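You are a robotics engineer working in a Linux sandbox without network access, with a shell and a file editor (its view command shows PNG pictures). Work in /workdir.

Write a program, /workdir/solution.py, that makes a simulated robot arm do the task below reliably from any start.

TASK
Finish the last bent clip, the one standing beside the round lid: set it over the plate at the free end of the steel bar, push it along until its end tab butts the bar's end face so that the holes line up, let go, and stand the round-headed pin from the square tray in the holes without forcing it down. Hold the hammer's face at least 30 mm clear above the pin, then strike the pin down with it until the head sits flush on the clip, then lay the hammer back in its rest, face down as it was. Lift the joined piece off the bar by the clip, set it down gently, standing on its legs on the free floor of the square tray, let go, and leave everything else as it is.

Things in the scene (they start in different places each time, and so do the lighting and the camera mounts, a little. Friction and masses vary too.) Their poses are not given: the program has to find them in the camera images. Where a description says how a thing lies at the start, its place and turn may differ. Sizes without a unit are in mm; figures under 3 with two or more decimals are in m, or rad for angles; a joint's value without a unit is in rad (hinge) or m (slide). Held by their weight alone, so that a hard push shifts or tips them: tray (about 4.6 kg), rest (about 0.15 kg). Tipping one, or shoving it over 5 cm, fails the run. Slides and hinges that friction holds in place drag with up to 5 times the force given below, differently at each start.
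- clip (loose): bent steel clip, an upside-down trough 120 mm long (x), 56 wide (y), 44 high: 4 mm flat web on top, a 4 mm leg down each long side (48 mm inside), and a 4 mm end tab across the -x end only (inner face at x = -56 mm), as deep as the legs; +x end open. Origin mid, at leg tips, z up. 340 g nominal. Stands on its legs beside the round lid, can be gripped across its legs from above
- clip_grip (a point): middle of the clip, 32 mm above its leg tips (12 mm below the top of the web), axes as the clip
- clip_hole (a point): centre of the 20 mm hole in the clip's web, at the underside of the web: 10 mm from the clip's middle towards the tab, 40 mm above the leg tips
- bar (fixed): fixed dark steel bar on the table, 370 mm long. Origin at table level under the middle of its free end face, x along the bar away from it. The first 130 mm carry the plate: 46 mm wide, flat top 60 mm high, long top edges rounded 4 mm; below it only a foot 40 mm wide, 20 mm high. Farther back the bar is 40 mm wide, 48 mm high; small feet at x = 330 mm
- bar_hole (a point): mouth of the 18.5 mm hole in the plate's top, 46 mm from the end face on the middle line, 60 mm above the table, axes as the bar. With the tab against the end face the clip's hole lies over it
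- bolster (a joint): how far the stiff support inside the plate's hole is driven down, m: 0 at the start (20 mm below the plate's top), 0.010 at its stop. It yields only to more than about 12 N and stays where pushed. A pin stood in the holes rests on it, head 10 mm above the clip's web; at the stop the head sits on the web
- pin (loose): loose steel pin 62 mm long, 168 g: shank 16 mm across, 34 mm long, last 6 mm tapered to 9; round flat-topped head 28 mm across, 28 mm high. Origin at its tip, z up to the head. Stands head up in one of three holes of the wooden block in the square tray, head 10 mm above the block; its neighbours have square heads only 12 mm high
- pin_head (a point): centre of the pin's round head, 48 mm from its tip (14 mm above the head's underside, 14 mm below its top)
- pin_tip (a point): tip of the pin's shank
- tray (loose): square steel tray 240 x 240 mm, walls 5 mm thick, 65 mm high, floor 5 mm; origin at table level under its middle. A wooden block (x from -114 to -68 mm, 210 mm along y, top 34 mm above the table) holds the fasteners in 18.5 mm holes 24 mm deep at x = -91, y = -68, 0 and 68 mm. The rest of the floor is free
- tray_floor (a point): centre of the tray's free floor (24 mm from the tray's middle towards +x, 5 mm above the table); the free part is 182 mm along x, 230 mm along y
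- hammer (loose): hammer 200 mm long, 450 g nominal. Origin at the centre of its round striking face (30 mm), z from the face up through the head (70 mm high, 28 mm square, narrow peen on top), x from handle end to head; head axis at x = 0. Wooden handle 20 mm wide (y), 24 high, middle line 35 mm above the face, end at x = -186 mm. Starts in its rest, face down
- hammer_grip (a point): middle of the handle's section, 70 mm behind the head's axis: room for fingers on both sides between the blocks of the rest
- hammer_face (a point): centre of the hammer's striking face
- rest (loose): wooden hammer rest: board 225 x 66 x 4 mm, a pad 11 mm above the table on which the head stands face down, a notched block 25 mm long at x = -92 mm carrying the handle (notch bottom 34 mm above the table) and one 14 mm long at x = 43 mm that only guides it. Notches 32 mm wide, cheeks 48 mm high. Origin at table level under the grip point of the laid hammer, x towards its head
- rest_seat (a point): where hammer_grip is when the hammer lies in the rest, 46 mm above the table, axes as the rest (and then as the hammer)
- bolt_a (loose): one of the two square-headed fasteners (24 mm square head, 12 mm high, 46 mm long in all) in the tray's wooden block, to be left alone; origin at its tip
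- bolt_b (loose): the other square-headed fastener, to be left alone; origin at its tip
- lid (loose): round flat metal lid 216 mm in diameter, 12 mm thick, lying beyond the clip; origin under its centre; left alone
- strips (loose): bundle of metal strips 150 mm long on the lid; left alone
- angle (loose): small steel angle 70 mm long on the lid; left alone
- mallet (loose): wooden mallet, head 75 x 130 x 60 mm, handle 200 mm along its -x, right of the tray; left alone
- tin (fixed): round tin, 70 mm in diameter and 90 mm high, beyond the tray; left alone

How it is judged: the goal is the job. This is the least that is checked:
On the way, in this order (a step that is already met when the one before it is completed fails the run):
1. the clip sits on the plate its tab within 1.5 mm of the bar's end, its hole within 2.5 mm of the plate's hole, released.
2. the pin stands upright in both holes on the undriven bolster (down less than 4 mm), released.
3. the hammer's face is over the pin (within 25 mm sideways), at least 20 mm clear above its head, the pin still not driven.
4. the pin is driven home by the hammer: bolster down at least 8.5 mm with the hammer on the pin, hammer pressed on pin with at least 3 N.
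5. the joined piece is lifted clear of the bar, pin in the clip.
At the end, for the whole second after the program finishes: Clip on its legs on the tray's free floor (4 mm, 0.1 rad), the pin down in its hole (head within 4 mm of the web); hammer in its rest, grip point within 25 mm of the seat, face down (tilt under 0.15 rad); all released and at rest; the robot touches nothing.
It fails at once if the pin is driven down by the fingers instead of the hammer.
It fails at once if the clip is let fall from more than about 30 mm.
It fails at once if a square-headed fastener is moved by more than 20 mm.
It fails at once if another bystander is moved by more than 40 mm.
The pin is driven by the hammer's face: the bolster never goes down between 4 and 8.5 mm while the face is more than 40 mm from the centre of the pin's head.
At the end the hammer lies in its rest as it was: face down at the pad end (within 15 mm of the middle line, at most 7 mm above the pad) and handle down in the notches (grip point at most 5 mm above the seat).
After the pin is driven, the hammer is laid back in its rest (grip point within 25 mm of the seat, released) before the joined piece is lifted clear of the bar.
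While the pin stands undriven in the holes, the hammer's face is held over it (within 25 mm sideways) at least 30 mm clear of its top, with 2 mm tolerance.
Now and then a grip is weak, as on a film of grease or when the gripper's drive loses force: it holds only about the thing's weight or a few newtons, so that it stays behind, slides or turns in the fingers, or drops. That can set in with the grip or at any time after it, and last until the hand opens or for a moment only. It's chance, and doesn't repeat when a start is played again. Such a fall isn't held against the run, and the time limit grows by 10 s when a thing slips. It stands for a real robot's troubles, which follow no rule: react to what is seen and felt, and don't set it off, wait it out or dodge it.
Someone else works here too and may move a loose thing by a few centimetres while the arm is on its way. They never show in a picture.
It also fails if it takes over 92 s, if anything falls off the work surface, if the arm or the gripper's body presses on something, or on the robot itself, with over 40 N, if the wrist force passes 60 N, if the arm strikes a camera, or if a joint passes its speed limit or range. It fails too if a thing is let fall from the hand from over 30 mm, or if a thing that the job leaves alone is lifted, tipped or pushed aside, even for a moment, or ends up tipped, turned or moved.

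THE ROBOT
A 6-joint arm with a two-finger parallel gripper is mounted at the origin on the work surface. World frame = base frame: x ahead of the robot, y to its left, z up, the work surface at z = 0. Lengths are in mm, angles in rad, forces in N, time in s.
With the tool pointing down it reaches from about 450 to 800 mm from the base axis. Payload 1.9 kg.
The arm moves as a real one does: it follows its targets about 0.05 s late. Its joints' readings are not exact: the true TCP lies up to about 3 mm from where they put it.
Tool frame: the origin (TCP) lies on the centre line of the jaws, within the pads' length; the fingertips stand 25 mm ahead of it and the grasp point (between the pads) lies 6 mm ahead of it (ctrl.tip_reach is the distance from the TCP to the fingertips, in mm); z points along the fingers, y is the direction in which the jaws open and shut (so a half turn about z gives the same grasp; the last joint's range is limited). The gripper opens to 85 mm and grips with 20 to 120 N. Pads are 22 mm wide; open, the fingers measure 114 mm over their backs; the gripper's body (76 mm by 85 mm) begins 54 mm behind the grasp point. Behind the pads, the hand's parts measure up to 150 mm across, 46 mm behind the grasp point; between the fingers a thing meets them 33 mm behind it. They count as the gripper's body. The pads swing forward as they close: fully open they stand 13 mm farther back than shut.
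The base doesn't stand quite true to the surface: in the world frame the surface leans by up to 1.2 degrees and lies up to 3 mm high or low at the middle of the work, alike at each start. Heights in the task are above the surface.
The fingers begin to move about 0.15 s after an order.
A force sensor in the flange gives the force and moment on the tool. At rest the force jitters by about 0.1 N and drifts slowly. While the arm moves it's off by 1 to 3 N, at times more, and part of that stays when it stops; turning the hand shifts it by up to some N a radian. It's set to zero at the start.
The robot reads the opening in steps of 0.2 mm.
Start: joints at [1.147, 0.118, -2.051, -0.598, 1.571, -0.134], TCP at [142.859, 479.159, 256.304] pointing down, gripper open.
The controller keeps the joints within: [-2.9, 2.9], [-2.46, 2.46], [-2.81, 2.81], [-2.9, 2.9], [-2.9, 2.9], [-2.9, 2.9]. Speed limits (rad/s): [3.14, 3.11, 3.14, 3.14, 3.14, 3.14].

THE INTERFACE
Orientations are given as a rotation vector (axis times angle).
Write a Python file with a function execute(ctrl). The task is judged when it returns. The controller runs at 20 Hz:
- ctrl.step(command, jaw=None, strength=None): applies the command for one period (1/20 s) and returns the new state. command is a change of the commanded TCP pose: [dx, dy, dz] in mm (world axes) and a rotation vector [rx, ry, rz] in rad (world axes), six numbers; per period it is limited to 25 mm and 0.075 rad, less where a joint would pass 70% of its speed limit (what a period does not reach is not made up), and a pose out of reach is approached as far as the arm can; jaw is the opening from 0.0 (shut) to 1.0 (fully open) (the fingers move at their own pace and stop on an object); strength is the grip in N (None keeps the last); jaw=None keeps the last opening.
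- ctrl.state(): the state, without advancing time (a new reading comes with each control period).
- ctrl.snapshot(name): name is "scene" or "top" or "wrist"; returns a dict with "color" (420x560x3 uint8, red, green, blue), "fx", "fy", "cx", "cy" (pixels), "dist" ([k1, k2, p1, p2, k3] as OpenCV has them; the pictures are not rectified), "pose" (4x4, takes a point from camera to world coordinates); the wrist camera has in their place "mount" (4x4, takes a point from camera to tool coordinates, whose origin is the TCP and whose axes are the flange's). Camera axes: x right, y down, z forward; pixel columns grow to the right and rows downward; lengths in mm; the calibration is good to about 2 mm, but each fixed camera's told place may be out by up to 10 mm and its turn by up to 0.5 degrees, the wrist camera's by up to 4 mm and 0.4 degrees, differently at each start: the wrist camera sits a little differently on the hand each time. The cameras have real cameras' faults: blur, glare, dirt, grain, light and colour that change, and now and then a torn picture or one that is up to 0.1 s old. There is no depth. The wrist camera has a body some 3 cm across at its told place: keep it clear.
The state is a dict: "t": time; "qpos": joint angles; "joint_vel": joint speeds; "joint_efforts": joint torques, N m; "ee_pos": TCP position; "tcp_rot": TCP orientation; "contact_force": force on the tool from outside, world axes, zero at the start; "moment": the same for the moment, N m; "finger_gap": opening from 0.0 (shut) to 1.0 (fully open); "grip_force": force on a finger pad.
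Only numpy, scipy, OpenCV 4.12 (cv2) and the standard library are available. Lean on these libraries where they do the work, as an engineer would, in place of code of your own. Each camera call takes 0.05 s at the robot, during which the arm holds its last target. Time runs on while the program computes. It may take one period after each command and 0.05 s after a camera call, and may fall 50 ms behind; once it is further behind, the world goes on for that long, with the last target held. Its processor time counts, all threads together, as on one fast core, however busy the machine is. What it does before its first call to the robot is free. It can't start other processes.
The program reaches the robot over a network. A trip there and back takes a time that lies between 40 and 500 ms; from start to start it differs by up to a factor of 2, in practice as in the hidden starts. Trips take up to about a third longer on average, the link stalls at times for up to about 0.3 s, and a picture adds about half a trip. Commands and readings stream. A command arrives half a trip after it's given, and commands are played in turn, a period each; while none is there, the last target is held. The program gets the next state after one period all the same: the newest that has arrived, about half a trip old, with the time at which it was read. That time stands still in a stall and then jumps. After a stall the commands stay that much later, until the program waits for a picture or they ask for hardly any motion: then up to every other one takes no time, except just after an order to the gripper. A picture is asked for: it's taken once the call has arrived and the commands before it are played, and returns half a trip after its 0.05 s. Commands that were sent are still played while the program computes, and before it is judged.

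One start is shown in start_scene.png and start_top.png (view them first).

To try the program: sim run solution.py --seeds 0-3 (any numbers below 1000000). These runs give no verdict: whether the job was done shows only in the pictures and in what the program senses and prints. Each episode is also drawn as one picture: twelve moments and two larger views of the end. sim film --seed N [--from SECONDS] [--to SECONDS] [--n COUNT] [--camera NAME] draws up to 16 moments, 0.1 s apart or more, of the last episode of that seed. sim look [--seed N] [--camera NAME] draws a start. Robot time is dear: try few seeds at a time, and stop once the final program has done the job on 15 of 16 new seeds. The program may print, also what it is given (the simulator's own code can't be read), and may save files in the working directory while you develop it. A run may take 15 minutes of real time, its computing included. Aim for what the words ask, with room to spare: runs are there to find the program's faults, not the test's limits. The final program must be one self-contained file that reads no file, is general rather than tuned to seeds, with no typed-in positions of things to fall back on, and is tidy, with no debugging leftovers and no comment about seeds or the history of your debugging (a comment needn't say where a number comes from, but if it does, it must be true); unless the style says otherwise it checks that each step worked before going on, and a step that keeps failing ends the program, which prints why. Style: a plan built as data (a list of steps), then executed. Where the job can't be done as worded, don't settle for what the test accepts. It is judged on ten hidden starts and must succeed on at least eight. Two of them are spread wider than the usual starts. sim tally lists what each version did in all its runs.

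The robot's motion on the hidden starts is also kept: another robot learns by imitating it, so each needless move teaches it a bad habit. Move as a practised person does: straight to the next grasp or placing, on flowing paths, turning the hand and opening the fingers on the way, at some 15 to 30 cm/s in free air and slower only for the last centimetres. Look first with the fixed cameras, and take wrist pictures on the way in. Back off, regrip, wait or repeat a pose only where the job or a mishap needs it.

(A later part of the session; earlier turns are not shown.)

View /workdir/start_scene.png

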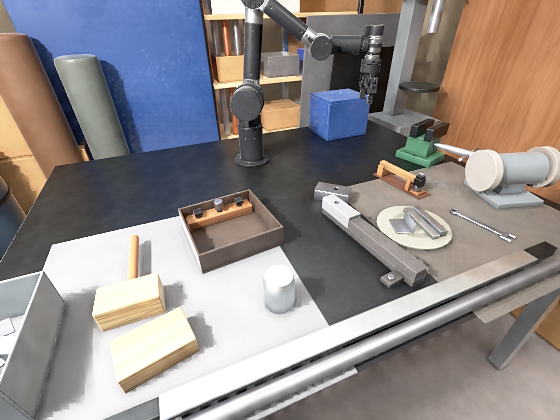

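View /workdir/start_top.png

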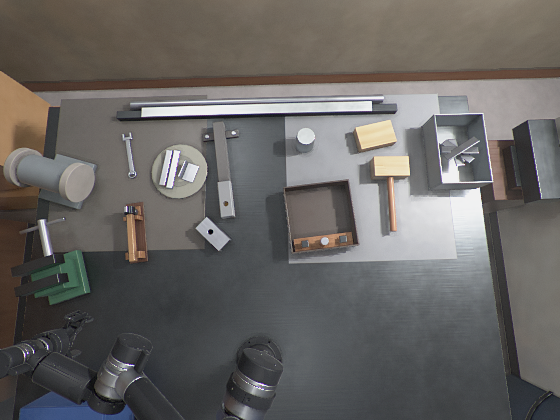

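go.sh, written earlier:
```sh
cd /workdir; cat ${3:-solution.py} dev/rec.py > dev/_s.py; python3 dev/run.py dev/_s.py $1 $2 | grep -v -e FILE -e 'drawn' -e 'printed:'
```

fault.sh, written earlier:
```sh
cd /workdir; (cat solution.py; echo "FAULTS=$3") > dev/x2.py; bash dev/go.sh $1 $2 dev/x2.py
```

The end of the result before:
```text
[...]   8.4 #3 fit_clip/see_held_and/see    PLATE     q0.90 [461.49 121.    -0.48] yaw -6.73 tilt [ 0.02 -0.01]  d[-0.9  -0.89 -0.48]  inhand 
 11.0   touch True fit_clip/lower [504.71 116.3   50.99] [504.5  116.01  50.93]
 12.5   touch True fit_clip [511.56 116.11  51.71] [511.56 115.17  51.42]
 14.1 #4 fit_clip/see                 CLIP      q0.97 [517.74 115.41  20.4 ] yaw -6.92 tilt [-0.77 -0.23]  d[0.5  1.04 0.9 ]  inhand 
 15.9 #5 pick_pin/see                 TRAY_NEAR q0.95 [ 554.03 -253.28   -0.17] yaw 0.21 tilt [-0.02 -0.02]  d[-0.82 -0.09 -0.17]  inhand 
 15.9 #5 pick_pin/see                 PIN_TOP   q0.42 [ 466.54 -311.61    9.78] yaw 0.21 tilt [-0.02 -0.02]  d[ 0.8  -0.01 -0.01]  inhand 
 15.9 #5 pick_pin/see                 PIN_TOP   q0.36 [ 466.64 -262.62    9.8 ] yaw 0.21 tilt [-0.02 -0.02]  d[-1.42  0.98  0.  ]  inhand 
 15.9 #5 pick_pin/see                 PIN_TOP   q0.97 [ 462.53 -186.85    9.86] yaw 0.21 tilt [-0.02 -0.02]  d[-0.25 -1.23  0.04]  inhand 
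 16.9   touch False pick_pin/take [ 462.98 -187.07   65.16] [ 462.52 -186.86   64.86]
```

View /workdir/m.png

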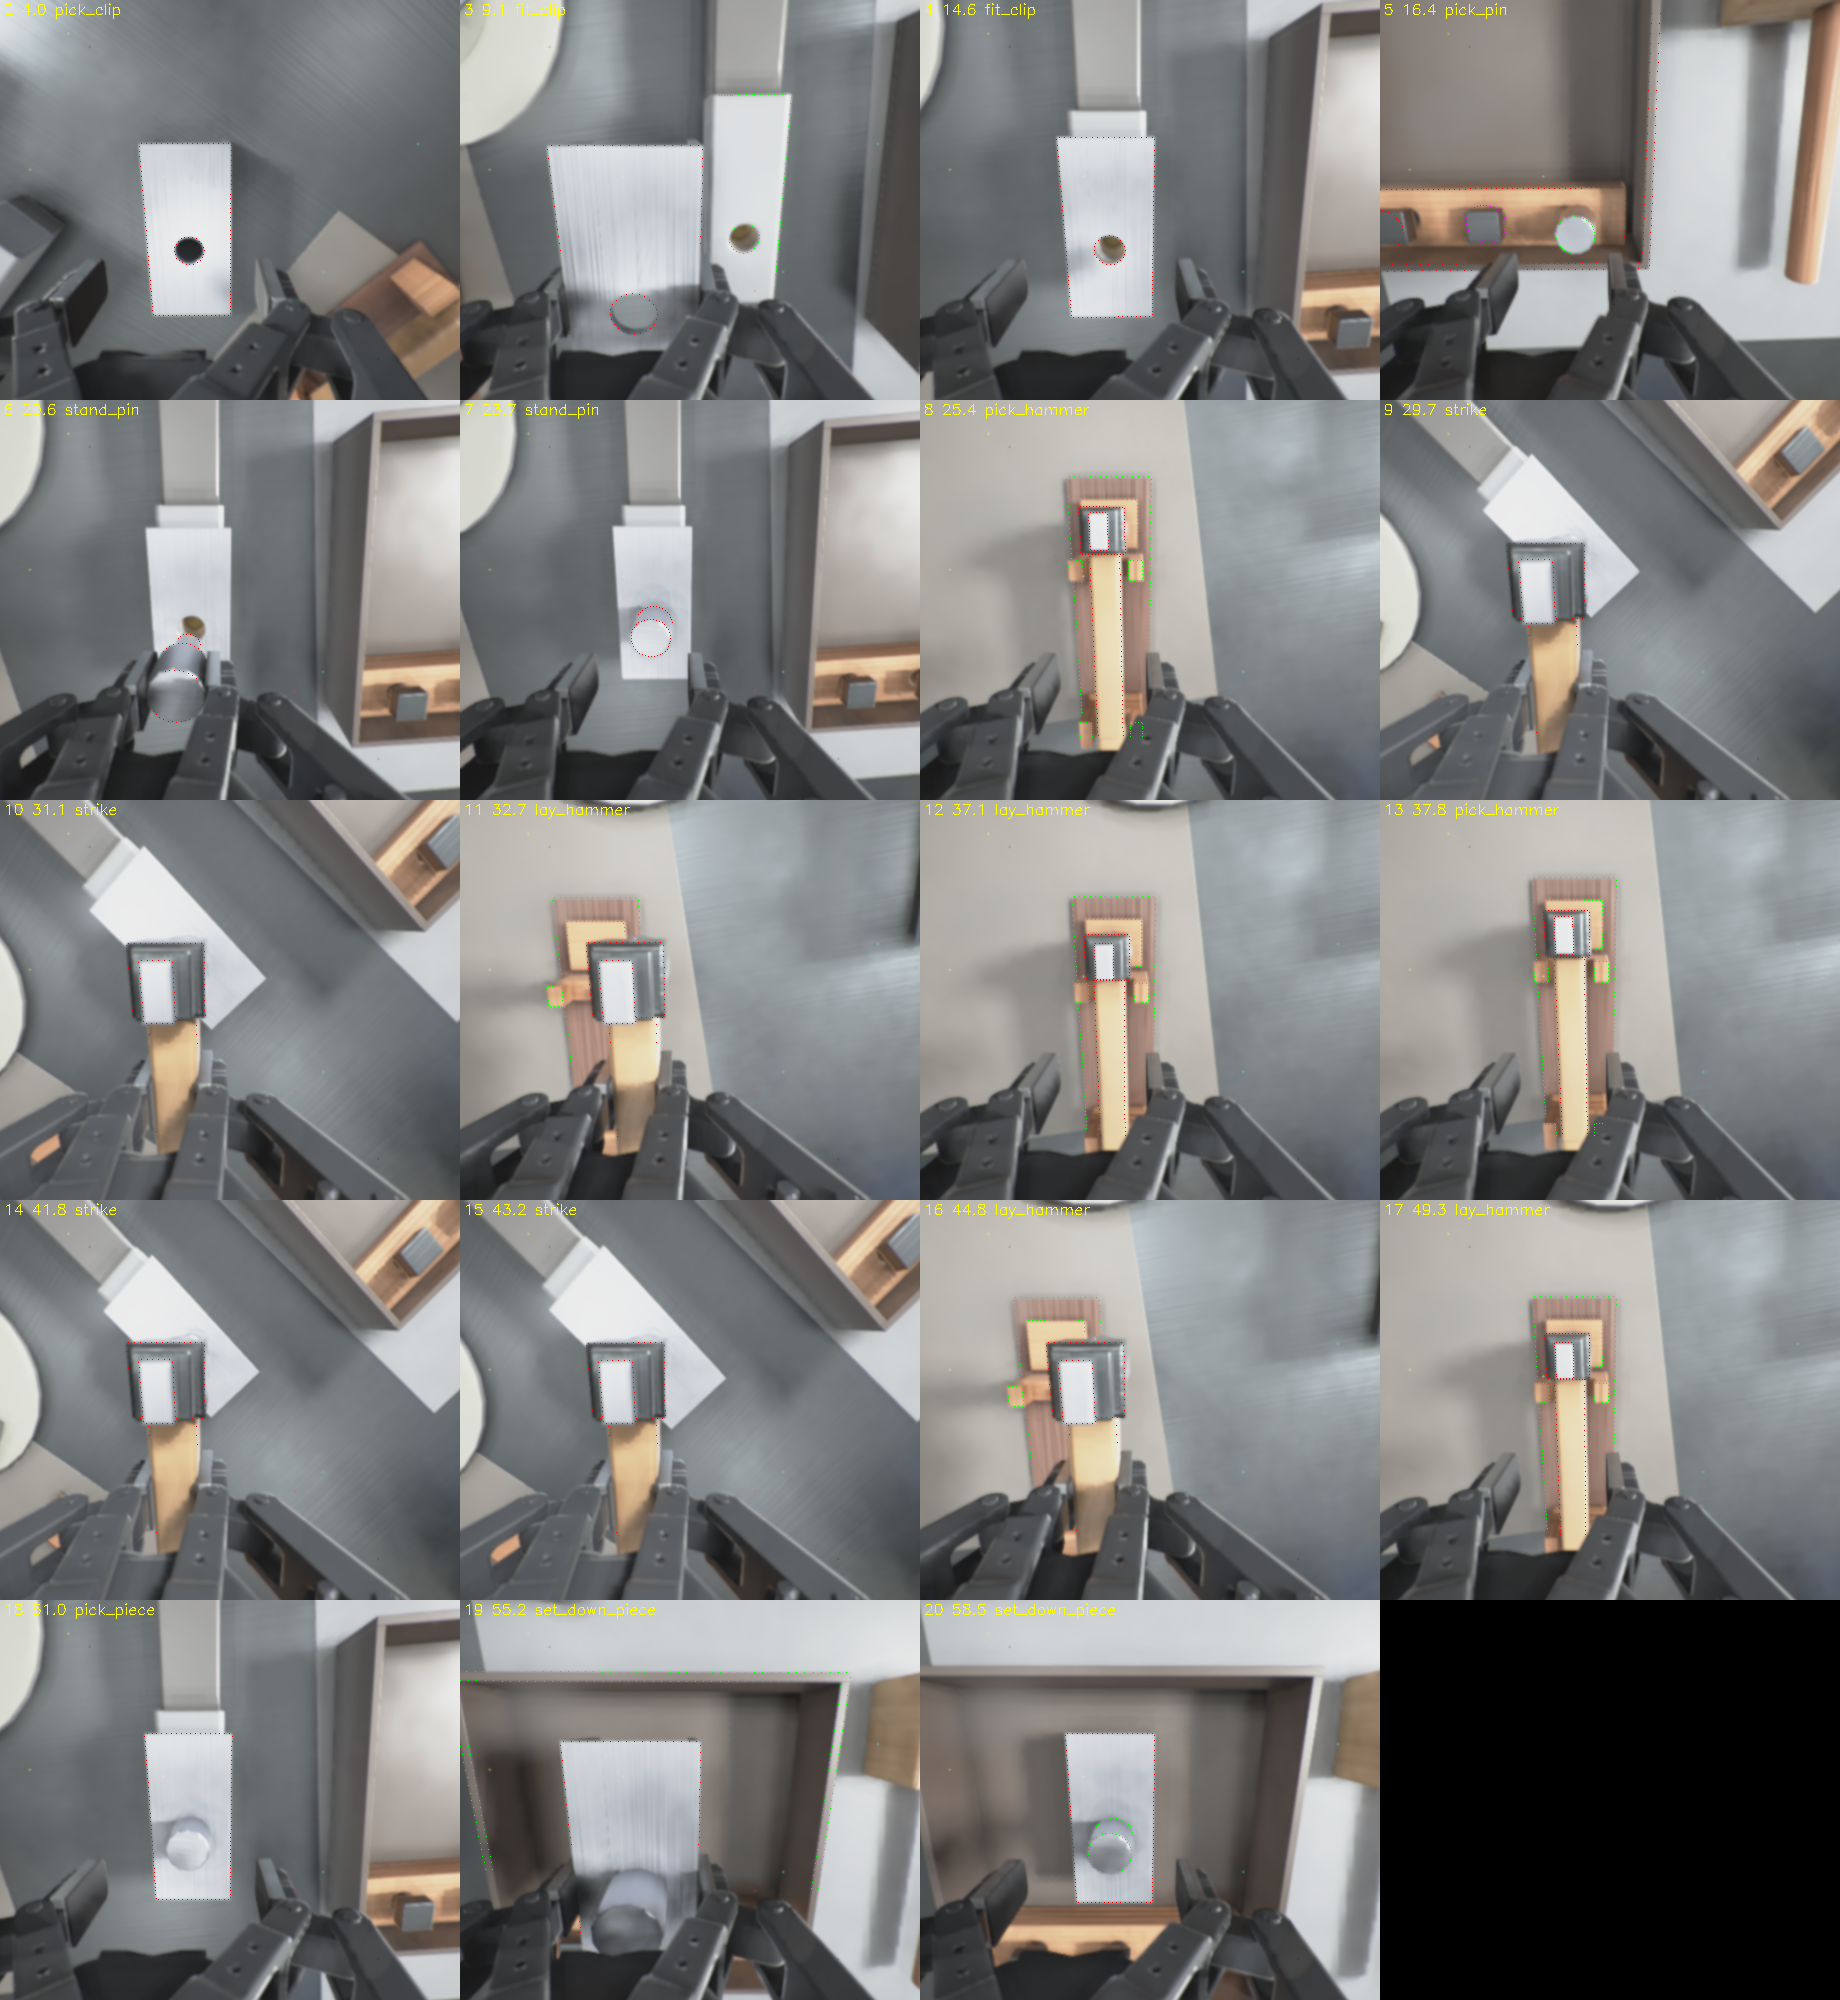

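```bash
cd /workdir; python3 dev/an.py b_10 22.0 22.9 | cut -c1-130; python3 dev/an.py b_10 51.9 53.0 | cut -c1-130
```

```text
22.03 [573.63   0.74 107.07] [0.1  0.18 2.96] F [ 2.5   1.88 -1.74] M [-0.06  0.05  0.01] gap 26.4 gf 43 lower/touch/advance/tick
22.08 [573.63   0.74 105.88] [0.1  0.18 2.94] F [ 2.37  1.91 -1.23] M [-0.06  0.07  0.01] gap 26.4 gf 43 lower/touch/advance/tick
22.15 [573.64   0.74 104.76] [0.1  0.18 2.47] F [ 2.46  1.5  -1.28] M [-0.05  0.07  0.01] gap 26.4 gf 43 lower/touch/advance/tick
22.20 [573.64   0.75 103.73] [0.05 0.19 2.34] F [ 2.55  1.76 -2.01] M [-0.04  0.05  0.01] gap 26.4 gf 43 lower/touch/advance/tick
22.23 [573.65   0.75 102.84] [0.04 0.18 2.54] F [ 2.88  2.12 -1.69] M [-0.04  0.07  0.02] gap 26.4 gf 43 lower/touch/advance/tick
22.30 [573.65   0.76 102.1 ] [0.07 0.2  1.98] F [ 2.43  2.   -1.04] M [-0.06  0.06 -0.  ] gap 26.4 gf 43 lower/touch/advance/tick
22.34 [573.65   0.76 101.52] [0.07 0.18 1.8 ] F [ 2.66  2.26 -1.12] M [-0.06  0.05 -0.  ] gap 26.4 gf 43 lower/touch/advance/tick
22.39 [573.66   0.76 101.07] [0.36 0.15 1.85] F [0.53 2.86 8.13] M [-0.03  0.51 -0.  ] gap 26.4 gf 44 lower/touch/advance/tick
22.44 [573.65   0.75 102.86] [0.75 0.13 0.06] F [1.14 2.58 7.89] M [-0.04  0.44  0.  ] gap 26.4 gf 44 and_pin/lower/touch/tick
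22.50 [573.65   0.75 102.86] [0.93 0.11 0.07] F [0.84 2.48 8.3 ] M [-0.04  0.46  0.02] gap 26.4 gf 44 _pin/let_go/release/tick
22.54 [573.65   0.75 102.86] [0.91 0.13 0.09] F [1.91 2.15 4.76] M [-0.05  0.32  0.01] gap 26.4 gf 44 _pin/let_go/release/tick
22.60 [573.65   0.75 102.86] [0.91 0.13 0.11] F [1.84 2.59 4.54] M [-0.05  0.29  0.01] gap 26.4 gf 44 _pin/let_go/release/tick
22.64 [573.65   0.75 102.86] [0.91 0.12 0.09] F [2.14 2.13 4.9 ] M [-0.04  0.28  0.01] gap 26.4 gf 44 _pin/let_go/release/tick
22.70 [573.65   0.75 102.86] [ 0.5   0.16 -0.37] F [2.71 2.2  0.16] M [-0.06  0.04  0.  ] gap 32.2 gf 0 _pin/let_go/release/tick
22.74 [573.65   0.75 103.18] [ 0.23  0.19 -0.97] F [2.95 2.09 0.38] M [-0.06  0.04 -0.01] gap 38.4 gf 0 let_go/move/advance/tick
22.80 [573.65   0.75 104.11] [ 0.04  0.23 -2.1 ] F [ 2.51  2.2  -0.16] M [-0.06  0.06 -0.  ] gap 46.7 gf 0 let_go/move/advance/tic
22.84 [573.65   0.74 105.99] [-0.12  0.26 -3.9 ] F [ 2.07  2.24 -0.48] M [-0.04  0.04 -0.  ] gap 47.9 gf 0 let_go/move/advance/tic
22.90 [573.64   0.72 109.11] [-0.46  0.3  -6.23] F [2.27 2.43 0.13] M [-0.07  0.06 -0.01] gap 47.9 gf 0 let_go/move/advance/tick
51.90 [577.15   0.51  67.11] [ 0.51 -1.16 21.  ] F [2.72 1.9  0.39] M [-0.07  0.07  0.01] gap 75.9 gf 0 /take/touch/advance/tick
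51.94 [577.17   0.52  66.04] [ 0.57 -1.16 17.9 ] F [3.01 2.24 0.73] M [-0.09  0.08  0.01] gap 75.9 gf 0 /take/touch/advance/tick
52.00 [577.18   0.52  65.55] [ 0.5  -0.88 12.79] F [ 3.29  1.94 -0.05] M [-0.07  0.09  0.02] gap 75.9 gf 0 /take/touch/advance/tic
52.03 [577.18   0.52  65.41] [ 0.4  -0.72  9.97] F [ 2.25  2.26 -0.28] M [-0.06  0.07 -0.01] gap 75.9 gf 0 /take/touch/advance/tic
52.09 [577.18   0.52  65.41] [ 0.15 -0.42  5.52] F [ 3.52  1.87 -0.03] M [-0.05  0.1   0.02] gap 75.9 gf 0 /take/touch/advance/tic
52.15 [577.18   0.52  65.41] [-0.   -0.2   2.42] F [3.68 2.06 0.64] M [-0.07  0.09  0.03] gap 75.9 gf 0 /take/touch/advance/tick
52.20 [577.18   0.52  65.41] [-0.04 -0.06  0.89] F [ 3.24  2.1  -0.06] M [-0.04  0.08  0.02] gap 75.9 gf 0 ick_piece/take/grip/tic
52.24 [577.18   0.52  65.41] [0.01 0.03 0.32] F [ 3.18  1.97 -0.08] M [-0.05  0.08  0.02] gap 75.9 gf 0 ick_piece/take/grip/tick
52.30 [577.18   0.52  65.41] [0.15 0.09 0.29] F [3.02 2.14 0.11] M [-0.05  0.08  0.03] gap 75.9 gf 0 ick_piece/take/grip/tick
52.34 [577.18   0.52  65.41] [0.21 0.13 0.36] F [3.29 2.06 0.25] M [-0.05  0.07  0.03] gap 75.9 gf 0 ick_piece/take/grip/tick
52.35 [577.18   0.52  65.41] [0.22 0.13 0.38] F [3.13 1.81 0.37] M [-0.04  0.08  0.03] gap 75.9 gf 0 ick_piece/take/grip/tick
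52.43 [577.18   0.52  65.41] [0.23 0.18 0.38] F [ 2.89  1.62 -0.04] M [-0.05  0.07  0.03] gap 75.9 gf 0 ick_piece/take/grip/tick
52.50 [577.18   0.52  65.41] [0.21 0.17 0.36] F [2.99 1.77 0.08] M [-0.05  0.07  0.03] gap 74.5 gf 0 ick_piece/take/grip/tick
52.55 [577.18   0.52  65.41] [0.23 0.19 0.37] F [3.07 1.67 0.1 ] M [-0.05  0.09  0.03] gap 68.0 gf 0 ick_piece/take/grip/tick
52.59 [577.18   0.52  65.41] [0.19 0.2  0.35] F [3.24 1.52 0.39] M [-0.04  0.07  0.04] gap 62.0 gf 0 ick_piece/take/grip/tick
52.64 [577.18   0.52  65.41] [0.19 0.13 0.45] F [-10.07   3.76  33.04] M [-0.21  2.28  0.  ] gap 55.1 gf 37 ick_piece/take/grip/ti
52.70 [577.18   0.52  65.41] [0.23 0.12 0.53] F [-1.96  3.01 10.99] M [-0.01  1.06  0.06] gap 55.0 gf 48 ick_piece/take/grip/tick
52.74 [577.18   0.52  65.41] [0.22 0.12 0.51] F [-1.46  2.54 10.12] M [-0.03  1.04  0.06] gap 55.0 gf 48 ick_piece/take/grip/tick
52.80 [577.18   0.52  65.57] [0.23 0.13 0.36] F [-1.65  3.1  10.15] M [-0.02  1.02  0.05] gap 55.0 gf 48 _piece/move/advance/tick
52.84 [577.18   0.52  66.07] [ 0.23  0.13 -0.14] F [-1.79  2.87  9.78] M [-0.02  1.02  0.05] gap 55.0 gf 48 _piece/move/advance/ti
52.89 [577.17   0.52  67.07] [ 0.23  0.14 -1.14] F [-1.71  2.67 10.06] M [-0.03  1.03  0.06] gap 55.0 gf 48 _piece/move/advance/ti
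52.95 [577.17   0.51  68.74] [ 0.24  0.14 -2.81] F [-1.6   3.03 10.06] M [-0.03  1.03  0.05] gap 55.0 gf 48 _piece/move/advance/ti
52.99 [577.15   0.5   71.07] [ 0.25  0.16 -5.15] F [-1.58  2.86  9.87] M [-0.02  1.02  0.05] gap 55.0 gf 48 _piece/move/advance/ti
```

```bash
cd /workdir && cat -n solution.py | sed -n 1,520p
```

```bash
cd /workdir && cat -n solution.py | sed -n '521,$p'
```

```bash
cd /workdir && cat dev/go.sh dev/fault.sh dev/rec.py dev/an.py; ls dev; sim tally
```

```text
     1	"""Fit the clip on the bar, pin it, hammer the pin home and stand the joined piece in the tray.
     2	
     3	Things are found by matching edge models, first in the top camera, then in the wrist camera on
     4	the way in. The job is the list PLAN at the end of the file. Lengths are in mm, angles in rad.
     5	All frames have z up, the hand's too: its origin is the TCP and the wrist camera is on its +x side.
     6	"""
     7	from collections import deque, namedtuple
     8	
     9	import cv2
    10	import numpy as np
    11	from numpy.linalg import inv, norm
    12	from scipy import fft
    13	from scipy.optimize import approx_fprime
    14	from scipy.spatial.transform import Rotation
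    15	
    16	cv2.setNumThreads(1)
    17	
    18	
    19	# ---------------------------------------------------------------- geometry
    20	
    21	def frame(pos=(0, 0, 0), yaw=0.0, rotvec=None):
    22	    """4x4 pose from a position and either a yaw or a rotation vector."""
    23	    T = np.eye(4)
    24	    T[:3, :3] = cv2.Rodrigues(np.array((0, 0, yaw) if rotvec is None else rotvec, float))[0]
    25	    T[:3, 3] = pos
    26	    return T
    27	
    28	
    29	def shifted(T, x=0.0, y=0.0, z=0.0):
    30	    return T @ frame((x, y, z))
    31	
    32	
    33	def apply(T, points):
    34	    return np.asarray(points, float) @ T[:3, :3].T + T[:3, 3]
    35	
    36	
    37	def yaw_of(T):
    38	    return np.arctan2(T[1, 0] - T[0, 1], T[0, 0] + T[1, 1])
    39	
    40	
    41	def turn_of(T):
    42	    return Rotation.from_matrix(T[:3, :3]).as_rotvec()
    43	
    44	
    45	def tilt_of(T):
    46	    return np.arccos(np.clip(T[2, 2], -1, 1))
    47	
    48	
    49	def wrap(angle):
    50	    return (angle + np.pi) % (2 * np.pi) - np.pi
    51	
    52	
    53	def fan(half, step):
    54	    """Angles from -half to half degrees, in rad."""
    55	    return np.radians(np.arange(-half, half + 1e-6, step))
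    56	
    57	
    58	# How the work surface lies in the world frame (measured; it is alike at each start).
    59	SURFACE = frame((0, 0, 0.25), rotvec=(0.004, -0.005, 0))
    60	
    61	
    62	# ---------------------------------------------------------------- edge models
    63	
    64	ANY, BRIGHT, DARK, WOOD = range(4)
    65	
    66	
    67	class Model:
    68	    """Edge samples of a thing in its own frame, and boxes (x0, x1, y0, y1, z0, z1) that fill it.
    69	
    70	    Outlines run anticlockwise seen from above; an edge's kind says what lies to its left.
    71	    """
    72	
    73	    def __init__(self, edges, boxes=()):
    74	        self.points, self.tangents, self.kind, self.weight = (np.concatenate(c) for c in zip(*edges))
    75	        self.boxes = np.array(boxes, float).reshape(-1, 3, 2)
    76	
    77	    def hides(self, points, eye):
    78	        """Which of the points lie behind one of the boxes, seen from the eye."""
    79	        ray = (eye - points)[:, None, :, None] + 1e-9
    80	        t = (self.boxes + [0.3, -0.3] - points[:, None, :, None]) / ray
    81	        near, far = t.min(3).max(2), t.max(3).min(2)
    82	        return ((near < far) & (far > 0) & (near < 1)).any(1)
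    83	
    84	
    85	def line(a, b, kind=ANY, weight=1.0, step=3.0):
    86	    a, b = np.array(a, float), np.array(b, float)
    87	    n = max(int(norm(b - a) / step), 1)
    88	    along = (np.arange(n)[:, None] + 0.5) / n
    89	    return a + along * (b - a), np.tile((b - a) / norm(b - a), (n, 1)), np.full(n, kind), np.full(n, weight)
    90	
    91	
    92	def rectangle(x0, x1, y0, y1, z, kind=ANY, weight=1.0, step=3.0):
    93	    """Four edges, in the order -x, -y, +x, +y."""
    94	    c = [(x0, y0, z), (x1, y0, z), (x1, y1, z), (x0, y1, z)]
    95	    return [line(c[i - 1], c[i], kind, weight, step) for i in range(4)]
    96	
    97	
    98	def circle(x, y, z, radius, kind=ANY, weight=1.0, n=24, span=(0, 360)):
    99	    a = np.radians(np.linspace(*span, n, endpoint=False))
   100	    c, s = np.cos(a), np.sin(a)
   101	    return (np.c_[x + radius * c, y + radius * s, np.full(n, z)], np.c_[-s, c, np.zeros(n)],
   102	            np.full(n, kind), np.full(n, weight))
   103	
   104	
   105	CLIP_BOX = (-60, 60, -28, 28, 0, 44)
   106	CLIP = Model([*rectangle(-60, 60, -28, 28, 44, BRIGHT), circle(-10, 0, 44, 10, DARK, 1.5)], [CLIP_BOX])
   107	PIECE = Model(rectangle(-60, 60, -28, 28, 44, BRIGHT), [CLIP_BOX, (-24, 4, -14, 14, 44, 72)])
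   108	BAR = Model([*rectangle(0, 130, -23, 23, 60, BRIGHT), circle(46, 0, 60, 9.25, DARK),
   109	             *rectangle(130, 370, -20, 20, 48, ANY, 0.7)[1:]])
   110	PLATE = Model([*rectangle(0, 130, -19, 19, 60, BRIGHT, 1.0, 1.5)[::2],
   111	               rectangle(0, 130, -22.8, 22.8, 57.3, BRIGHT)[1], circle(46, 0, 60, 9.5, DARK, 1.5)])
   112	PLATE_BOX = np.array([[(0, 130), (-23, 23), (56, 60)]], float)
   113	TRAY = Model([*rectangle(-114, -68, -105, 105, 34, WOOD, 1.0, 4),
   114	              *rectangle(-120, 120, -120, 120, 65, ANY, 0.6, 5)])
   115	TRAY_NEAR = Model([*rectangle(-114, -68, -105, 105, 34, WOOD, 1.0, 4)[1:],
   116	                   *rectangle(-120, 120, -120, 120, 65, ANY, 0.6, 5),
   117	                   *rectangle(-115, 115, -115, 115, 65, ANY, 0.6, 5)],
   118	                  [(-120, 120, -120, -115, 0, 65), (-120, 120, 115, 120, 0, 65)])
   119	PIN_TOP = Model([circle(0, 0, 62, 13, ANY, 1.0, 40)])
   120	PIN = Model([circle(0, 0, 62, 13, ANY, 1.0, 40), circle(0, 0, 35, 13.6, ANY, 1.0, 16, (-85, 65))])
   121	HELD_PIN = Model([circle(0, 0, 62, 13, ANY, 1.0, 40), circle(0, 0, 35, 13.6, ANY, 1.0, 16, (-85, 65)),
   122	                  circle(0, 0, 6.5, 7.6, ANY, 1.0, 10, (-85, 65))])
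   123	HAMMER = Model([*rectangle(-10.1, 10.1, -5.2, 5.2, 70, BRIGHT, 1.0, 1.5),
   124	                *rectangle(-14, 14, -14, 14, 52.5, ANY, 1.0, 2), *rectangle(-186, -14, -10, 10, 44.5, WOOD, 1.0, 4)[1::2]],
   125	               [(-14, 14, -14, 14, 0, 52.5), (-10, 10, -5, 5, 52.5, 70), (-186, -14, -10, 10, 23, 44.5)])
   126	CHEEKS = [(x0, x1, y0, y0 + 10) for x0, x1 in ((36, 50), (-104.5, -79.5)) for y0 in (-26, 16)]
   127	REST = Model([*rectangle(-116, 109, -33, 33, 4, WOOD, 1.0, 4)[1:], *rectangle(56, 92, -22, 22, 11, BRIGHT),
   128	              *(edge for cheek in CHEEKS for edge in rectangle(*cheek, 48, ANY, 1.0, 2.5))],
   129	             [(*cheek, 4, 48) for cheek in CHEEKS])
   130	FULL_REST = Model([*rectangle(-116, 109, -33, 33, 4, WOOD), *rectangle(-116, 56, -10, 10, 58, BRIGHT, 0.7),
   131	                   *rectangle(56, 84, -14, 14, 66, DARK, 0.7)])
   132	
   133	# Outline of the open hand as the wrist camera sees it: the two ends of each straight stretch.
   134	HAND = Model([line(s[:3], s[3:], step=norm(np.subtract(s[:3], s[3:])) / 6.5) for s in (
   135	    (10.9, -41.9, -4.7, 11.0, -47.9, -4.9), (7.2, -42.5, -10.5, -10.4, -42.5, -10.2),
   136	    (-11.0, -42.5, -9.0, -11.0, -42.3, 7.0), (10.5, -48.8, -5.1, 10.5, -48.9, 3.7),
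   137	    (11.1, 47.9, -4.8, 11.0, 41.5, -4.8), (5.6, 42.4, -10.5, -10.2, 42.5, -10.2),
   138	    (-11.0, 42.5, -7.2, -11.0, 42.3, 23.6), (9.8, 50.1, -5.8, 9.8, 50.7, 4.0),
   139	    (25.8, -28.9, 59.5, 26.0, -17.1, 73.2), (11.9, -55.0, 38.3, 11.8, -60.4, 40.6),
   140	    (14.1, -70.8, 45.9, 17.2, -63.9, 79.8), (14.2, -63.9, 38.7, 14.3, -69.8, 40.7),
   141	    (17.1, 48.0, 43.2, 17.1, 46.5, 38.7), (11.7, 70.0, 46.4, 11.6, 71.6, 38.7),
   142	    (15.8, 64.9, 42.6, 15.8, 60.4, 41.0), (11.4, 59.3, 40.5, 11.4, 54.2, 38.6),
   143	    (23.0, 17.2, 65.1, 23.0, 13.3, 69.7), (19.3, 9.7, 59.7, 19.4, 4.1, 59.8),
   144	    (19.8, 3.2, 60.4, 19.9, -2.6, 62.0), (19.1, -3.2, 61.1, 19.1, -8.5, 59.7),
   145	    (19.4, -9.2, 59.7, 19.4, -15.2, 59.8), (20.2, -15.9, 61.1, 20.2, -16.0, 63.2),
   146	    (18.2, 10.9, 61.1, 15.5, 17.0, 61.1))])
   147	
   148	
   149	def hand_boxes(gap):
   150	    """Rough solids of the hand at this opening: what it hides from the wrist camera."""
   151	    half, back = gap / 2, 13 * (gap / 85) ** 2
   152	    finger = [(-11, 11, half, half + 10, back - 25, 40), (-19, 19, half - 1, half + 35, back + 18, 70)]
   153	    other = [(x0, x1, -y1, -y0, z0, z1) for x0, x1, y0, y1, z0, z1 in finger]
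   154	    return np.array(finger + other + [(-30, 21, -60, 60, 58, 80)], float).reshape(-1, 3, 2)
   155	
   156	
   157	# ---------------------------------------------------------------- pictures
   158	
   159	class View:
   160	    """One undistorted picture, the pose of its camera, and a mask of the pixels that are free."""
   161	
   162	    def __init__(self, shot, pose):
   163	        self.K = np.array([[shot["fx"], 0, shot["cx"]], [0, shot["fy"], shot["cy"]], [0, 0, 1]])
   164	        self.pose = np.array(pose, float)
   165	        self.rgb = cv2.undistort(np.ascontiguousarray(shot["color"]), self.K, np.array(shot["dist"], float))
   166	        self.rgb = cv2.GaussianBlur(self.rgb.astype(np.float32), (0, 0), 0.7)
   167	        self.grey = cv2.cvtColor(self.rgb, cv2.COLOR_RGB2GRAY)
   168	        self.wood = cv2.GaussianBlur(self.rgb[..., 0] - self.rgb[..., 2], (0, 0), 0.8)
   169	        self.free = np.zeros(self.grey.shape, np.uint8)
   170	        self.free[5:-5, 5:-5] = 1
   171	
   172	    def matrix(self, T):
   173	        """3x4 projection of points given in the frame T."""
   174	        return self.K @ (inv(self.pose) @ T)[:3]
   175	
   176	    def project(self, T, points):
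   177	        P = self.matrix(T)
   178	        h = np.asarray(points, float) @ P[:, :3].T + P[:, 3]
   179	        return h[..., :2] / np.maximum(h[..., 2:], 1.0)
   180	
   181	    def block(self, T, boxes):
   182	        """Mask the pixels that these boxes, given in the frame T, cover."""
   183	        for box in boxes:
   184	            corners = self.project(T, np.stack(np.meshgrid(*box), -1).reshape(-1, 3))
   185	            hull = cv2.convexHull(np.rint(corners).astype(np.int32))
   186	            cv2.fillConvexPoly(self.free, hull, 0)
   187	            cv2.polylines(self.free, [hull], True, 0, 4)
   188	
   189	    def sample(self, image, pixels):
   190	        return cv2.remap(image, np.float32(pixels).reshape(1, -1, 2), None, cv2.INTER_NEAREST)[0]
   191	
   192	    def flatten(self, image, plane, z, size, cell):
   193	        """The image laid out on the plane at height z, in square cells from the plane's origin."""
   194	        H = self.matrix(plane) @ np.array([[cell, 0, 0], [0, cell, 0], [0, 0, z], [0, 0, 1]])
   195	        return cv2.warpPerspective(image, H, size, flags=cv2.INTER_LINEAR | cv2.WARP_INVERSE_MAP)
   196	
   197	
   198	def search(view, model, centre, half, yaws, cell):
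   199	    """Best match of the model's level edges within `half` (x, y) of the frame `centre`: pose, score."""
   200	    margin = norm(model.points[:, :2], axis=1).max()
   201	    size = tuple(fft.next_fast_len(int((2 * h + 1.5 * margin) / cell)) for h in half)
   202	    middle = cell * (np.array(size) // 2)
   203	    plane = shifted(centre, *-middle)
   204	    free = cv2.erode(view.flatten(view.free, plane, model.points[:, 2].mean(), size, cell), None)
   205	    layers = []
   206	    for z, kind in set(zip(model.points[:, 2], model.kind)):
   207	        flat = view.flatten(view.wood if kind == WOOD else view.grey, plane, z, size, cell)
   208	        flat = cv2.GaussianBlur(flat, (0, 0), 0.8)
   209	        slope = (cv2.Sobel(flat, -1, 1, 0) + 1j * cv2.Sobel(flat, -1, 0, 1)).astype(np.complex64) / 8
   210	        slope *= free / (abs(slope) + 1.5 + np.median(abs(slope)))
   211	        if kind == ANY:
   212	            slope *= slope / (abs(slope) + 1e-6)
   213	        layers.append((fft.fft2(slope), kind, (model.points[:, 2] == z) & (model.kind == kind)))
   214	    y, x = np.indices(size[::-1]) * cell
   215	    inside = (abs(x - middle[0]) <= half[0]) & (abs(y - middle[1]) <= half[1])
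   216	    best = (centre, 0.0)
   217	    for yaw in yaws:
   218	        at = (model.points[:, :2] @ [1, 1j]) * np.exp(1j * yaw) / cell
   219	        left = (model.tangents[:, :2] @ [1j, -1]) * np.exp(1j * yaw)
   220	        rows, columns = np.rint(at.imag).astype(int) % size[1], np.rint(at.real).astype(int) % size[0]
   221	        spectrum = 0
   222	        for picture, kind, pick in layers:
   223	            kernel = np.zeros(size[::-1], np.complex64)
   224	            wanted = {ANY: left ** 2, DARK: -left}.get(kind, left) * model.weight
   225	            np.add.at(kernel, (rows[pick], columns[pick]), wanted[pick])
   226	            spectrum = spectrum + picture * fft.fft2(kernel).conj()
   227	        score = fft.ifft2(spectrum).real * inside / model.weight.sum()
   228	        i = score.argmax()
   229	        if score.flat[i] > best[1]:
   230	            best = (plane @ frame((x.flat[i], y.flat[i], 0), yaw), float(score.flat[i]))
   231	    return best
   232	
   233	
   234	def trace(view, model, T, reach, use):
   235	    """Look across each edge sample for the edge: the pixel found, its normal, and how clear it is."""
   236	    points, kind = model.points[use], model.kind[use]
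   237	    at = view.project(T, points)
   238	    along = view.project(T, points + model.tangents[use]) - at
   239	    along /= norm(along, axis=1, keepdims=True) + 1e-9
   240	    left = np.c_[along[:, 1], -along[:, 0]]
   241	    offsets = np.arange(-reach - 1.5, reach + 1.6, 0.5)
   242	    grids = [np.float32((at + k * along)[:, None] + offsets[:, None] * left[:, None]) for k in (-1.5, 0, 1.5)]
   243	    profile = np.mean([cv2.remap(view.rgb, grid, None, cv2.INTER_LINEAR) for grid in grids], 0)
   244	    slope, offsets = (profile[:, 4:] - profile[:, :-4]) / 2, offsets[2:-2]
   245	    grey = slope.mean(2)
   246	    answer = np.choose(kind[:, None], [np.sqrt((slope ** 2).mean(2)), grey, -grey, slope[..., 0] - slope[..., 2]])
   247	    middle = answer[:, 1:-1]
   248	    peak = (middle >= answer[:, :-2]) & (middle > answer[:, 2:]) & (middle > 0)
   249	    merit = peak * middle / (abs(middle) + 4) * np.exp(-0.5 * (offsets[1:-1] / reach) ** 2)
   250	    row, i = np.arange(len(at)), merit.argmax(1) + 1
   251	    a, b, c = answer[row, i - 1], answer[row, i], answer[row, i + 1]
   252	    offset = offsets[i] + np.clip(0.25 * (a - c) / (a - 2 * b + c - 1e-6), -0.25, 0.25)
   253	    return at + offset[:, None] * left, left, peak.any(1) * np.clip(b / 3, 0, 1) ** 2
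   254	
   255	
   256	def fit(view, model, T, doubt, reaches=(6, 4, 3, 2), pivot=(0, 0, 0)):
   257	    """Refine the pose T on the picture's edges; `doubt` is its spread (mm, rad) about the pivot.
   258	
   259	    Returns the pose and the share of the visible edge samples that lie on an edge.
   260	    """
   261	    doubt = np.maximum(np.array(doubt, float), 1e-6)
   262	    start, back = T @ frame(pivot), inv(frame(pivot))
   263	
   264	    def pose(x):
   265	        return start @ frame(x[:3] * doubt[:3], rotvec=x[3:] * doubt[3:]) @ back
   266	
   267	    def gaps(x):
   268	        return ((view.project(pose(x), model.points[use]) - found) * normal).sum(1)
   269	
   270	    use = view.sample(view.free, view.project(T, model.points)) > 0
   271	    use &= ~model.hides(model.points, (inv(T) @ view.pose)[:3, 3])
   272	    if use.mean() < 0.2:
   273	        return T, 0.0
   274	    x = np.zeros(6)
   275	    for reach in reaches:
   276	        found, normal, clear = trace(view, model, pose(x), reach, use)
   277	        gap, slopes, step = gaps(x), approx_fprime(x, gaps, 1e-3), np.zeros(6)
   278	        for scale in np.geomspace(reach, reach / 4, 5):
   279	            w = clear * model.weight[use] / (1 + ((gap + slopes @ step) / scale) ** 2) ** 2
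   280	            step = -np.linalg.solve(slopes.T * w @ slopes + np.eye(6), slopes.T * w @ gap + x)
   281	        x = x + step
   282	    return pose(x), float(np.average(clear * (abs(gaps(x)) < 1.2), weights=model.weight[use]))
   283	
   284	
   285	def rate(view, model, poses):
   286	    """How well each of many poses lays the model on the picture's edges, roughly."""
   287	    P = view.K @ (inv(view.pose) @ poses)[:, :3]
   288	    points, tangents, kind = model.points[::2], model.tangents[::2], model.kind[::2]
   289	    h = np.float32(P @ np.c_[points, np.ones(len(points))].T)
   290	    ahead = h + np.float32(P[..., :3] @ tangents.T)
   291	    u, v = h[:, 0] / h[:, 2], h[:, 1] / h[:, 2]
   292	    du, dv = ahead[:, 0] / ahead[:, 2] - u, ahead[:, 1] / ahead[:, 2] - v
   293	    grey = cv2.GaussianBlur(view.grey, (0, 0), 2.0)
   294	    slope = np.dstack([cv2.Sobel(grey, -1, 1, 0), cv2.Sobel(grey, -1, 0, 1)]) / 8
   295	    slope *= (view.free / (norm(slope, axis=2) + 1.0))[..., None]
   296	    slope = cv2.remap(slope, u, v, cv2.INTER_NEAREST)
   297	    across = (slope[..., 0] * dv - slope[..., 1] * du) / (np.hypot(du, dv) + 1e-6)
   298	    answer = np.choose(kind, [abs(across), across, -across, abs(across)])
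   299	    return (answer * abs(answer)).sum(1) / (cv2.remap(view.free, u, v, cv2.INTER_NEAREST).sum(1) + 0.2 * len(points))
   300	
   301	
   302	def best_of(results):
   303	    return max(results, key=lambda result: result[-1])
   304	
   305	
   306	STANDING = (4, 4, 0.6, 0.002, 0.002, 0.05)   # doubt of a thing that stands at a known height
   307	FALLEN = (4, 4, 6, 0.15, 0.15, 0.05)
   308	
   309	
   310	def locate(view, model, guess, half=60, turn=24, doubt=STANDING):
   311	    """Find a thing near a guess in a wrist picture: pose, quality."""
   312	    rough, _ = search(view, model, guess, (half, half), fan(turn, 4), 2.5)
   313	    return fit(view, model, rough, doubt)
   314	
   315	
   316	def locate_in_hand(view, model, hand, held, firm_x=1.5):
   317	    """Find a held thing, which may have slid or pitched between the pads: pose in the hand, quality."""
   318	    pads = frame((0, 0, -6))
   319	    pivot = (inv(held) @ pads)[:3, 3]
   320	    skew = yaw_of(held) if abs(yaw_of(held)) > 0.02 else 0.0   # a thing gripped askew may straighten
   321	    doubt = (firm_x, 0.3, 3, 0.003, 0.04, 0.02 if skew else 0.004)
   322	    starts = [frame(yaw=-a) @ held for a in np.linspace(0, skew, 6 if skew else 1)]
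   323	    pose, quality = best_of(fit(view, model, hand @ T, doubt, (5, 3, 2), pivot) for T in starts)
   324	    if quality < 0.8:
   325	        turned = np.array([pads @ frame(rotvec=(0, a, 0)) @ inv(pads) @ held for a in fan(66, 3)])
   326	        slid = np.array([frame((x, 0, z)) for x in np.arange(-4, 5) * 1.5 * firm_x for z in range(-30, 7, 3)])
   327	        poses = hand @ (slid[:, None] @ turned).reshape(-1, 4, 4)
   328	        likely = poses[np.argsort(-rate(view, model, poses))[:8]]
   329	        other, better = best_of(fit(view, model, T, doubt, (6, 4, 3, 2), pivot) for T in likely)
   330	        if better > quality + 0.12:
   331	            pose, quality = other, better
   332	    return inv(hand) @ pose, quality
   333	
   334	
   335	# ---------------------------------------------------------------- the arm
   336	
   337	PERIOD = 0.05
   338	FAST, BRISK, GENTLE, SLOW, CREEP = 270.0, 150.0, 80.0, 24.0, 5.5   # mm/s
   339	BLOW = 400.0
   340	TURN_RATE = 1.35                                                    # rad/s
   341	SMOOTH, SHARP = np.convolve(np.ones(6) / 6, np.ones(4) / 4), np.ones(4) / 4
   342	FLIP = np.diag([1.0, -1, -1, 1])                                    # between tool frame and hand frame
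   343	SHOULDER_OFFSET = 67.0                                              # from the base axis to the arm's plane
   344	WRIST_RANGE = 2.83
   345	OPEN = 85.0
   346	UP = np.array([0.0, 0.0, 1.0])
   347	
   348	
   349	class Trouble(Exception):
   350	    """A step did not work."""
   351	
   352	
   353	class Slipped(Trouble):
   354	    """The held thing has left the fingers."""
   355	
   356	
   357	def require(condition, why):
   358	    if not condition:
   359	        raise Trouble(why)
   360	
   361	
   362	def base_angle(T):
   363	    """Angle of the first joint for a hand pose that points down."""
   364	    x, y = T[:2, 3]
   365	    return np.arctan2(y, x) - np.arcsin(SHOULDER_OFFSET / np.hypot(x, y))
   366	
   367	
   368	def wrist_angle(T):
   369	    """Angle of the last joint for a hand pose that points down."""
   370	    return wrap(base_angle(T) - yaw_of(T))
   371	
   372	
   373	def to_vector(T):
   374	    """Hand pose as position, yaw and lean, with the yaw counted as the last joint has to turn."""
   375	    yaw = base_angle(T) - wrist_angle(T)
   376	    return np.r_[T[:3, 3], yaw, turn_of(T @ frame(yaw=-yaw))[:2]]
   377	
   378	
   379	def to_pose(vector):
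   380	    return frame(vector[:3], rotvec=(*vector[4:], 0)) @ frame(yaw=vector[3])
   381	
   382	
   383	def above(T, height):
   384	    return frame((0, 0, height)) @ T
   385	
   386	
   387	class Arm:
   388	    """Smooth paths, light touches, the fingers and the wrist camera. Poses are in the surface frame."""
   389	
   390	    def __init__(self, ctrl):
   391	        self.ctrl = ctrl
   392	        self.state = ctrl.state()
   393	        self.aim = to_vector(self.pose)
   394	        self.jaw, self.strength = OPEN, 40.0
   395	        self.held_width = None
   396	        self.way_out = []   # legs that the next path has to begin with
   397	        self.mount = None
   398	
   399	    @property
   400	    def pose(self):
   401	        return inv(SURFACE) @ frame(self.state["ee_pos"], rotvec=self.state["tcp_rot"]) @ FLIP
   402	
   403	    @property
   404	    def target(self):
   405	        return to_pose(self.aim)
   406	
   407	    @property
   408	    def gap(self):
   409	        return self.state["finger_gap"] * OPEN
   410	
   411	    @property
   412	    def force(self):
   413	        return np.array(self.state["contact_force"])
   414	
   415	    def tick(self, aim=None):
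   416	        aim = self.aim if aim is None else np.array(aim)
   417	        old, new = SURFACE @ self.target, SURFACE @ to_pose(aim)
   418	        command = np.r_[new[:3, 3] - old[:3, 3], turn_of(new @ inv(old))]
   419	        self.state = self.ctrl.step(command, jaw=self.jaw / OPEN, strength=self.strength)
   420	        self.aim = aim
   421	
   422	    def advance(self, aim):
   423	        """One period along a path; brakes if the fingers have lost what they held."""
   424	        change = aim - self.aim
   425	        self.tick(aim)
   426	        if self.held_width and self.gap < self.held_width - 3:
   427	            self.held_width = None
   428	            for share in (0.75, 0.5, 0.25):
   429	                self.tick(self.aim + share * change)
   430	            raise Slipped("it slipped out of the fingers")
   431	
   432	    def path(self, legs, smoothing=SMOOTH):
   433	        """Targets, one a period, along the legs (pose, speed), with the corners rounded."""
   434	        legs, self.way_out = [*self.way_out, *legs], []
   435	        times, points = [0.0], [self.aim]
   436	        for pose, speed in legs:
   437	            point = to_vector(pose)
   438	            change = point - points[-1]
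   439	            times.append(times[-1] + max(norm(change[:3]) / speed, norm(change[3:]) / TURN_RATE, 1e-3))
   440	            points.append(point)
   441	        n = len(smoothing) - 1
   442	        clock = np.arange(1 - n, np.ceil(times[-1] / PERIOD) + n + 1) * PERIOD
   443	        return np.array([np.convolve(np.interp(clock, times, p), smoothing, "valid") for p in np.array(points).T]).T
   444	
   445	    def move(self, *legs):
   446	        for aim in self.path(legs):
   447	            self.advance(aim)
   448	
   449	    def touch(self, legs, direction, force):
   450	        """Follow the legs until something resists along `direction`, and stop there. Was it felt?"""
   451	        free = self.force
   452	        stamps = deque(maxlen=3)
   453	        path = self.path(legs)
   454	        for aim in (*path, path[-1], path[-1]):
   455	            speed = norm(aim[:3] - self.aim[:3]) / PERIOD
   456	            self.advance(aim)
   457	            stamps.append(self.state["t"])
   458	            for _ in range(20):   # do not feel blindly while the link stalls
   459	                if len(stamps) < 3 or self.state["t"] > stamps[0] or speed > 1.5 * SLOW:
   460	                    break
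   461	                self.tick()
   462	            if (free - self.force) @ direction > force + speed / 12:
   463	                lead = (aim[:3] - self.pose[:3, 3]) @ direction
   464	                self.tick(aim - np.r_[(lead - 0.1) * direction, 0, 0, 0])
   465	                return True
   466	        return False
   467	
   468	    def blow(self, bottom):
   469	        """A quick stroke down to the pose. Returns the lowest hand pose and the largest force felt."""
   470	        free = self.force
   471	        path = self.path([(bottom, BLOW)], SHARP)
   472	        poses, forces = [], []
   473	        for aim in (*path, *[path[-1]] * 6):
   474	            self.advance(aim)
   475	            poses.append(self.pose)
   476	            forces.append(self.force[2] - free[2])
   477	        return min(poses, key=lambda T: T[2, 3]), max(forces)
   478	
   479	    def grip(self, width, strength):
   480	        start, self.jaw, self.strength = self.gap, max(width - 12, 0), strength
   481	        gaps = deque(maxlen=3)
   482	        for _ in range(40):
   483	            before = self.state["t"]
   484	            self.tick()
   485	            if self.state["t"] > before:
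   486	                gaps.append(self.gap)
   487	            if len(gaps) == 3 and self.gap < start - 2 and np.ptp(gaps) < 0.6:
   488	                break
   489	        require(self.gap > width - 5, "the fingers closed on nothing")
   490	        self.held_width = self.gap
   491	
   492	    def release(self, opening):
   493	        start, self.held_width, self.jaw = self.gap, None, opening
   494	        for _ in range(30):
   495	            if self.gap > min(start + 3, opening - 1):
   496	                break
   497	            self.tick()
   498	
   499	    def within_range(self, T):
   500	        """The pose, turned as little as is needed for the last joint to reach it."""
   501	        now, wanted = wrist_angle(self.target), wrist_angle(T)
   502	        if min(abs(now), abs(wanted)) > 2.75 and abs(now + wrap(wanted - now)) < WRIST_RANGE + 0.4:
   503	            wanted = now + wrap(wanted - now)
   504	        return T @ frame(yaw=wanted - np.clip(wanted, -WRIST_RANGE, WRIST_RANGE))
   505	
   506	    def look(self):
   507	        """A wrist picture, with the hand masked, taken once the arm stands still."""
   508	        for _ in range(20):
   509	            before = self.state
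   510	            self.advance(self.aim)
   511	            elapsed = self.state["t"] - before["t"]
   512	            if norm(self.state["ee_pos"] - before["ee_pos"]) < 9 * elapsed and norm(self.pose[:3, 3] - self.aim[:3]) < 4:
   513	                break
   514	        shot = self.ctrl.snapshot("wrist")
   515	        self.state = self.ctrl.state()
   516	        view = View(shot, self.pose @ self.mount)
   517	        view.block(self.pose, hand_boxes(self.gap))
   518	        return view
   519	
   520	    def see(self, read, good, enough, why):
```

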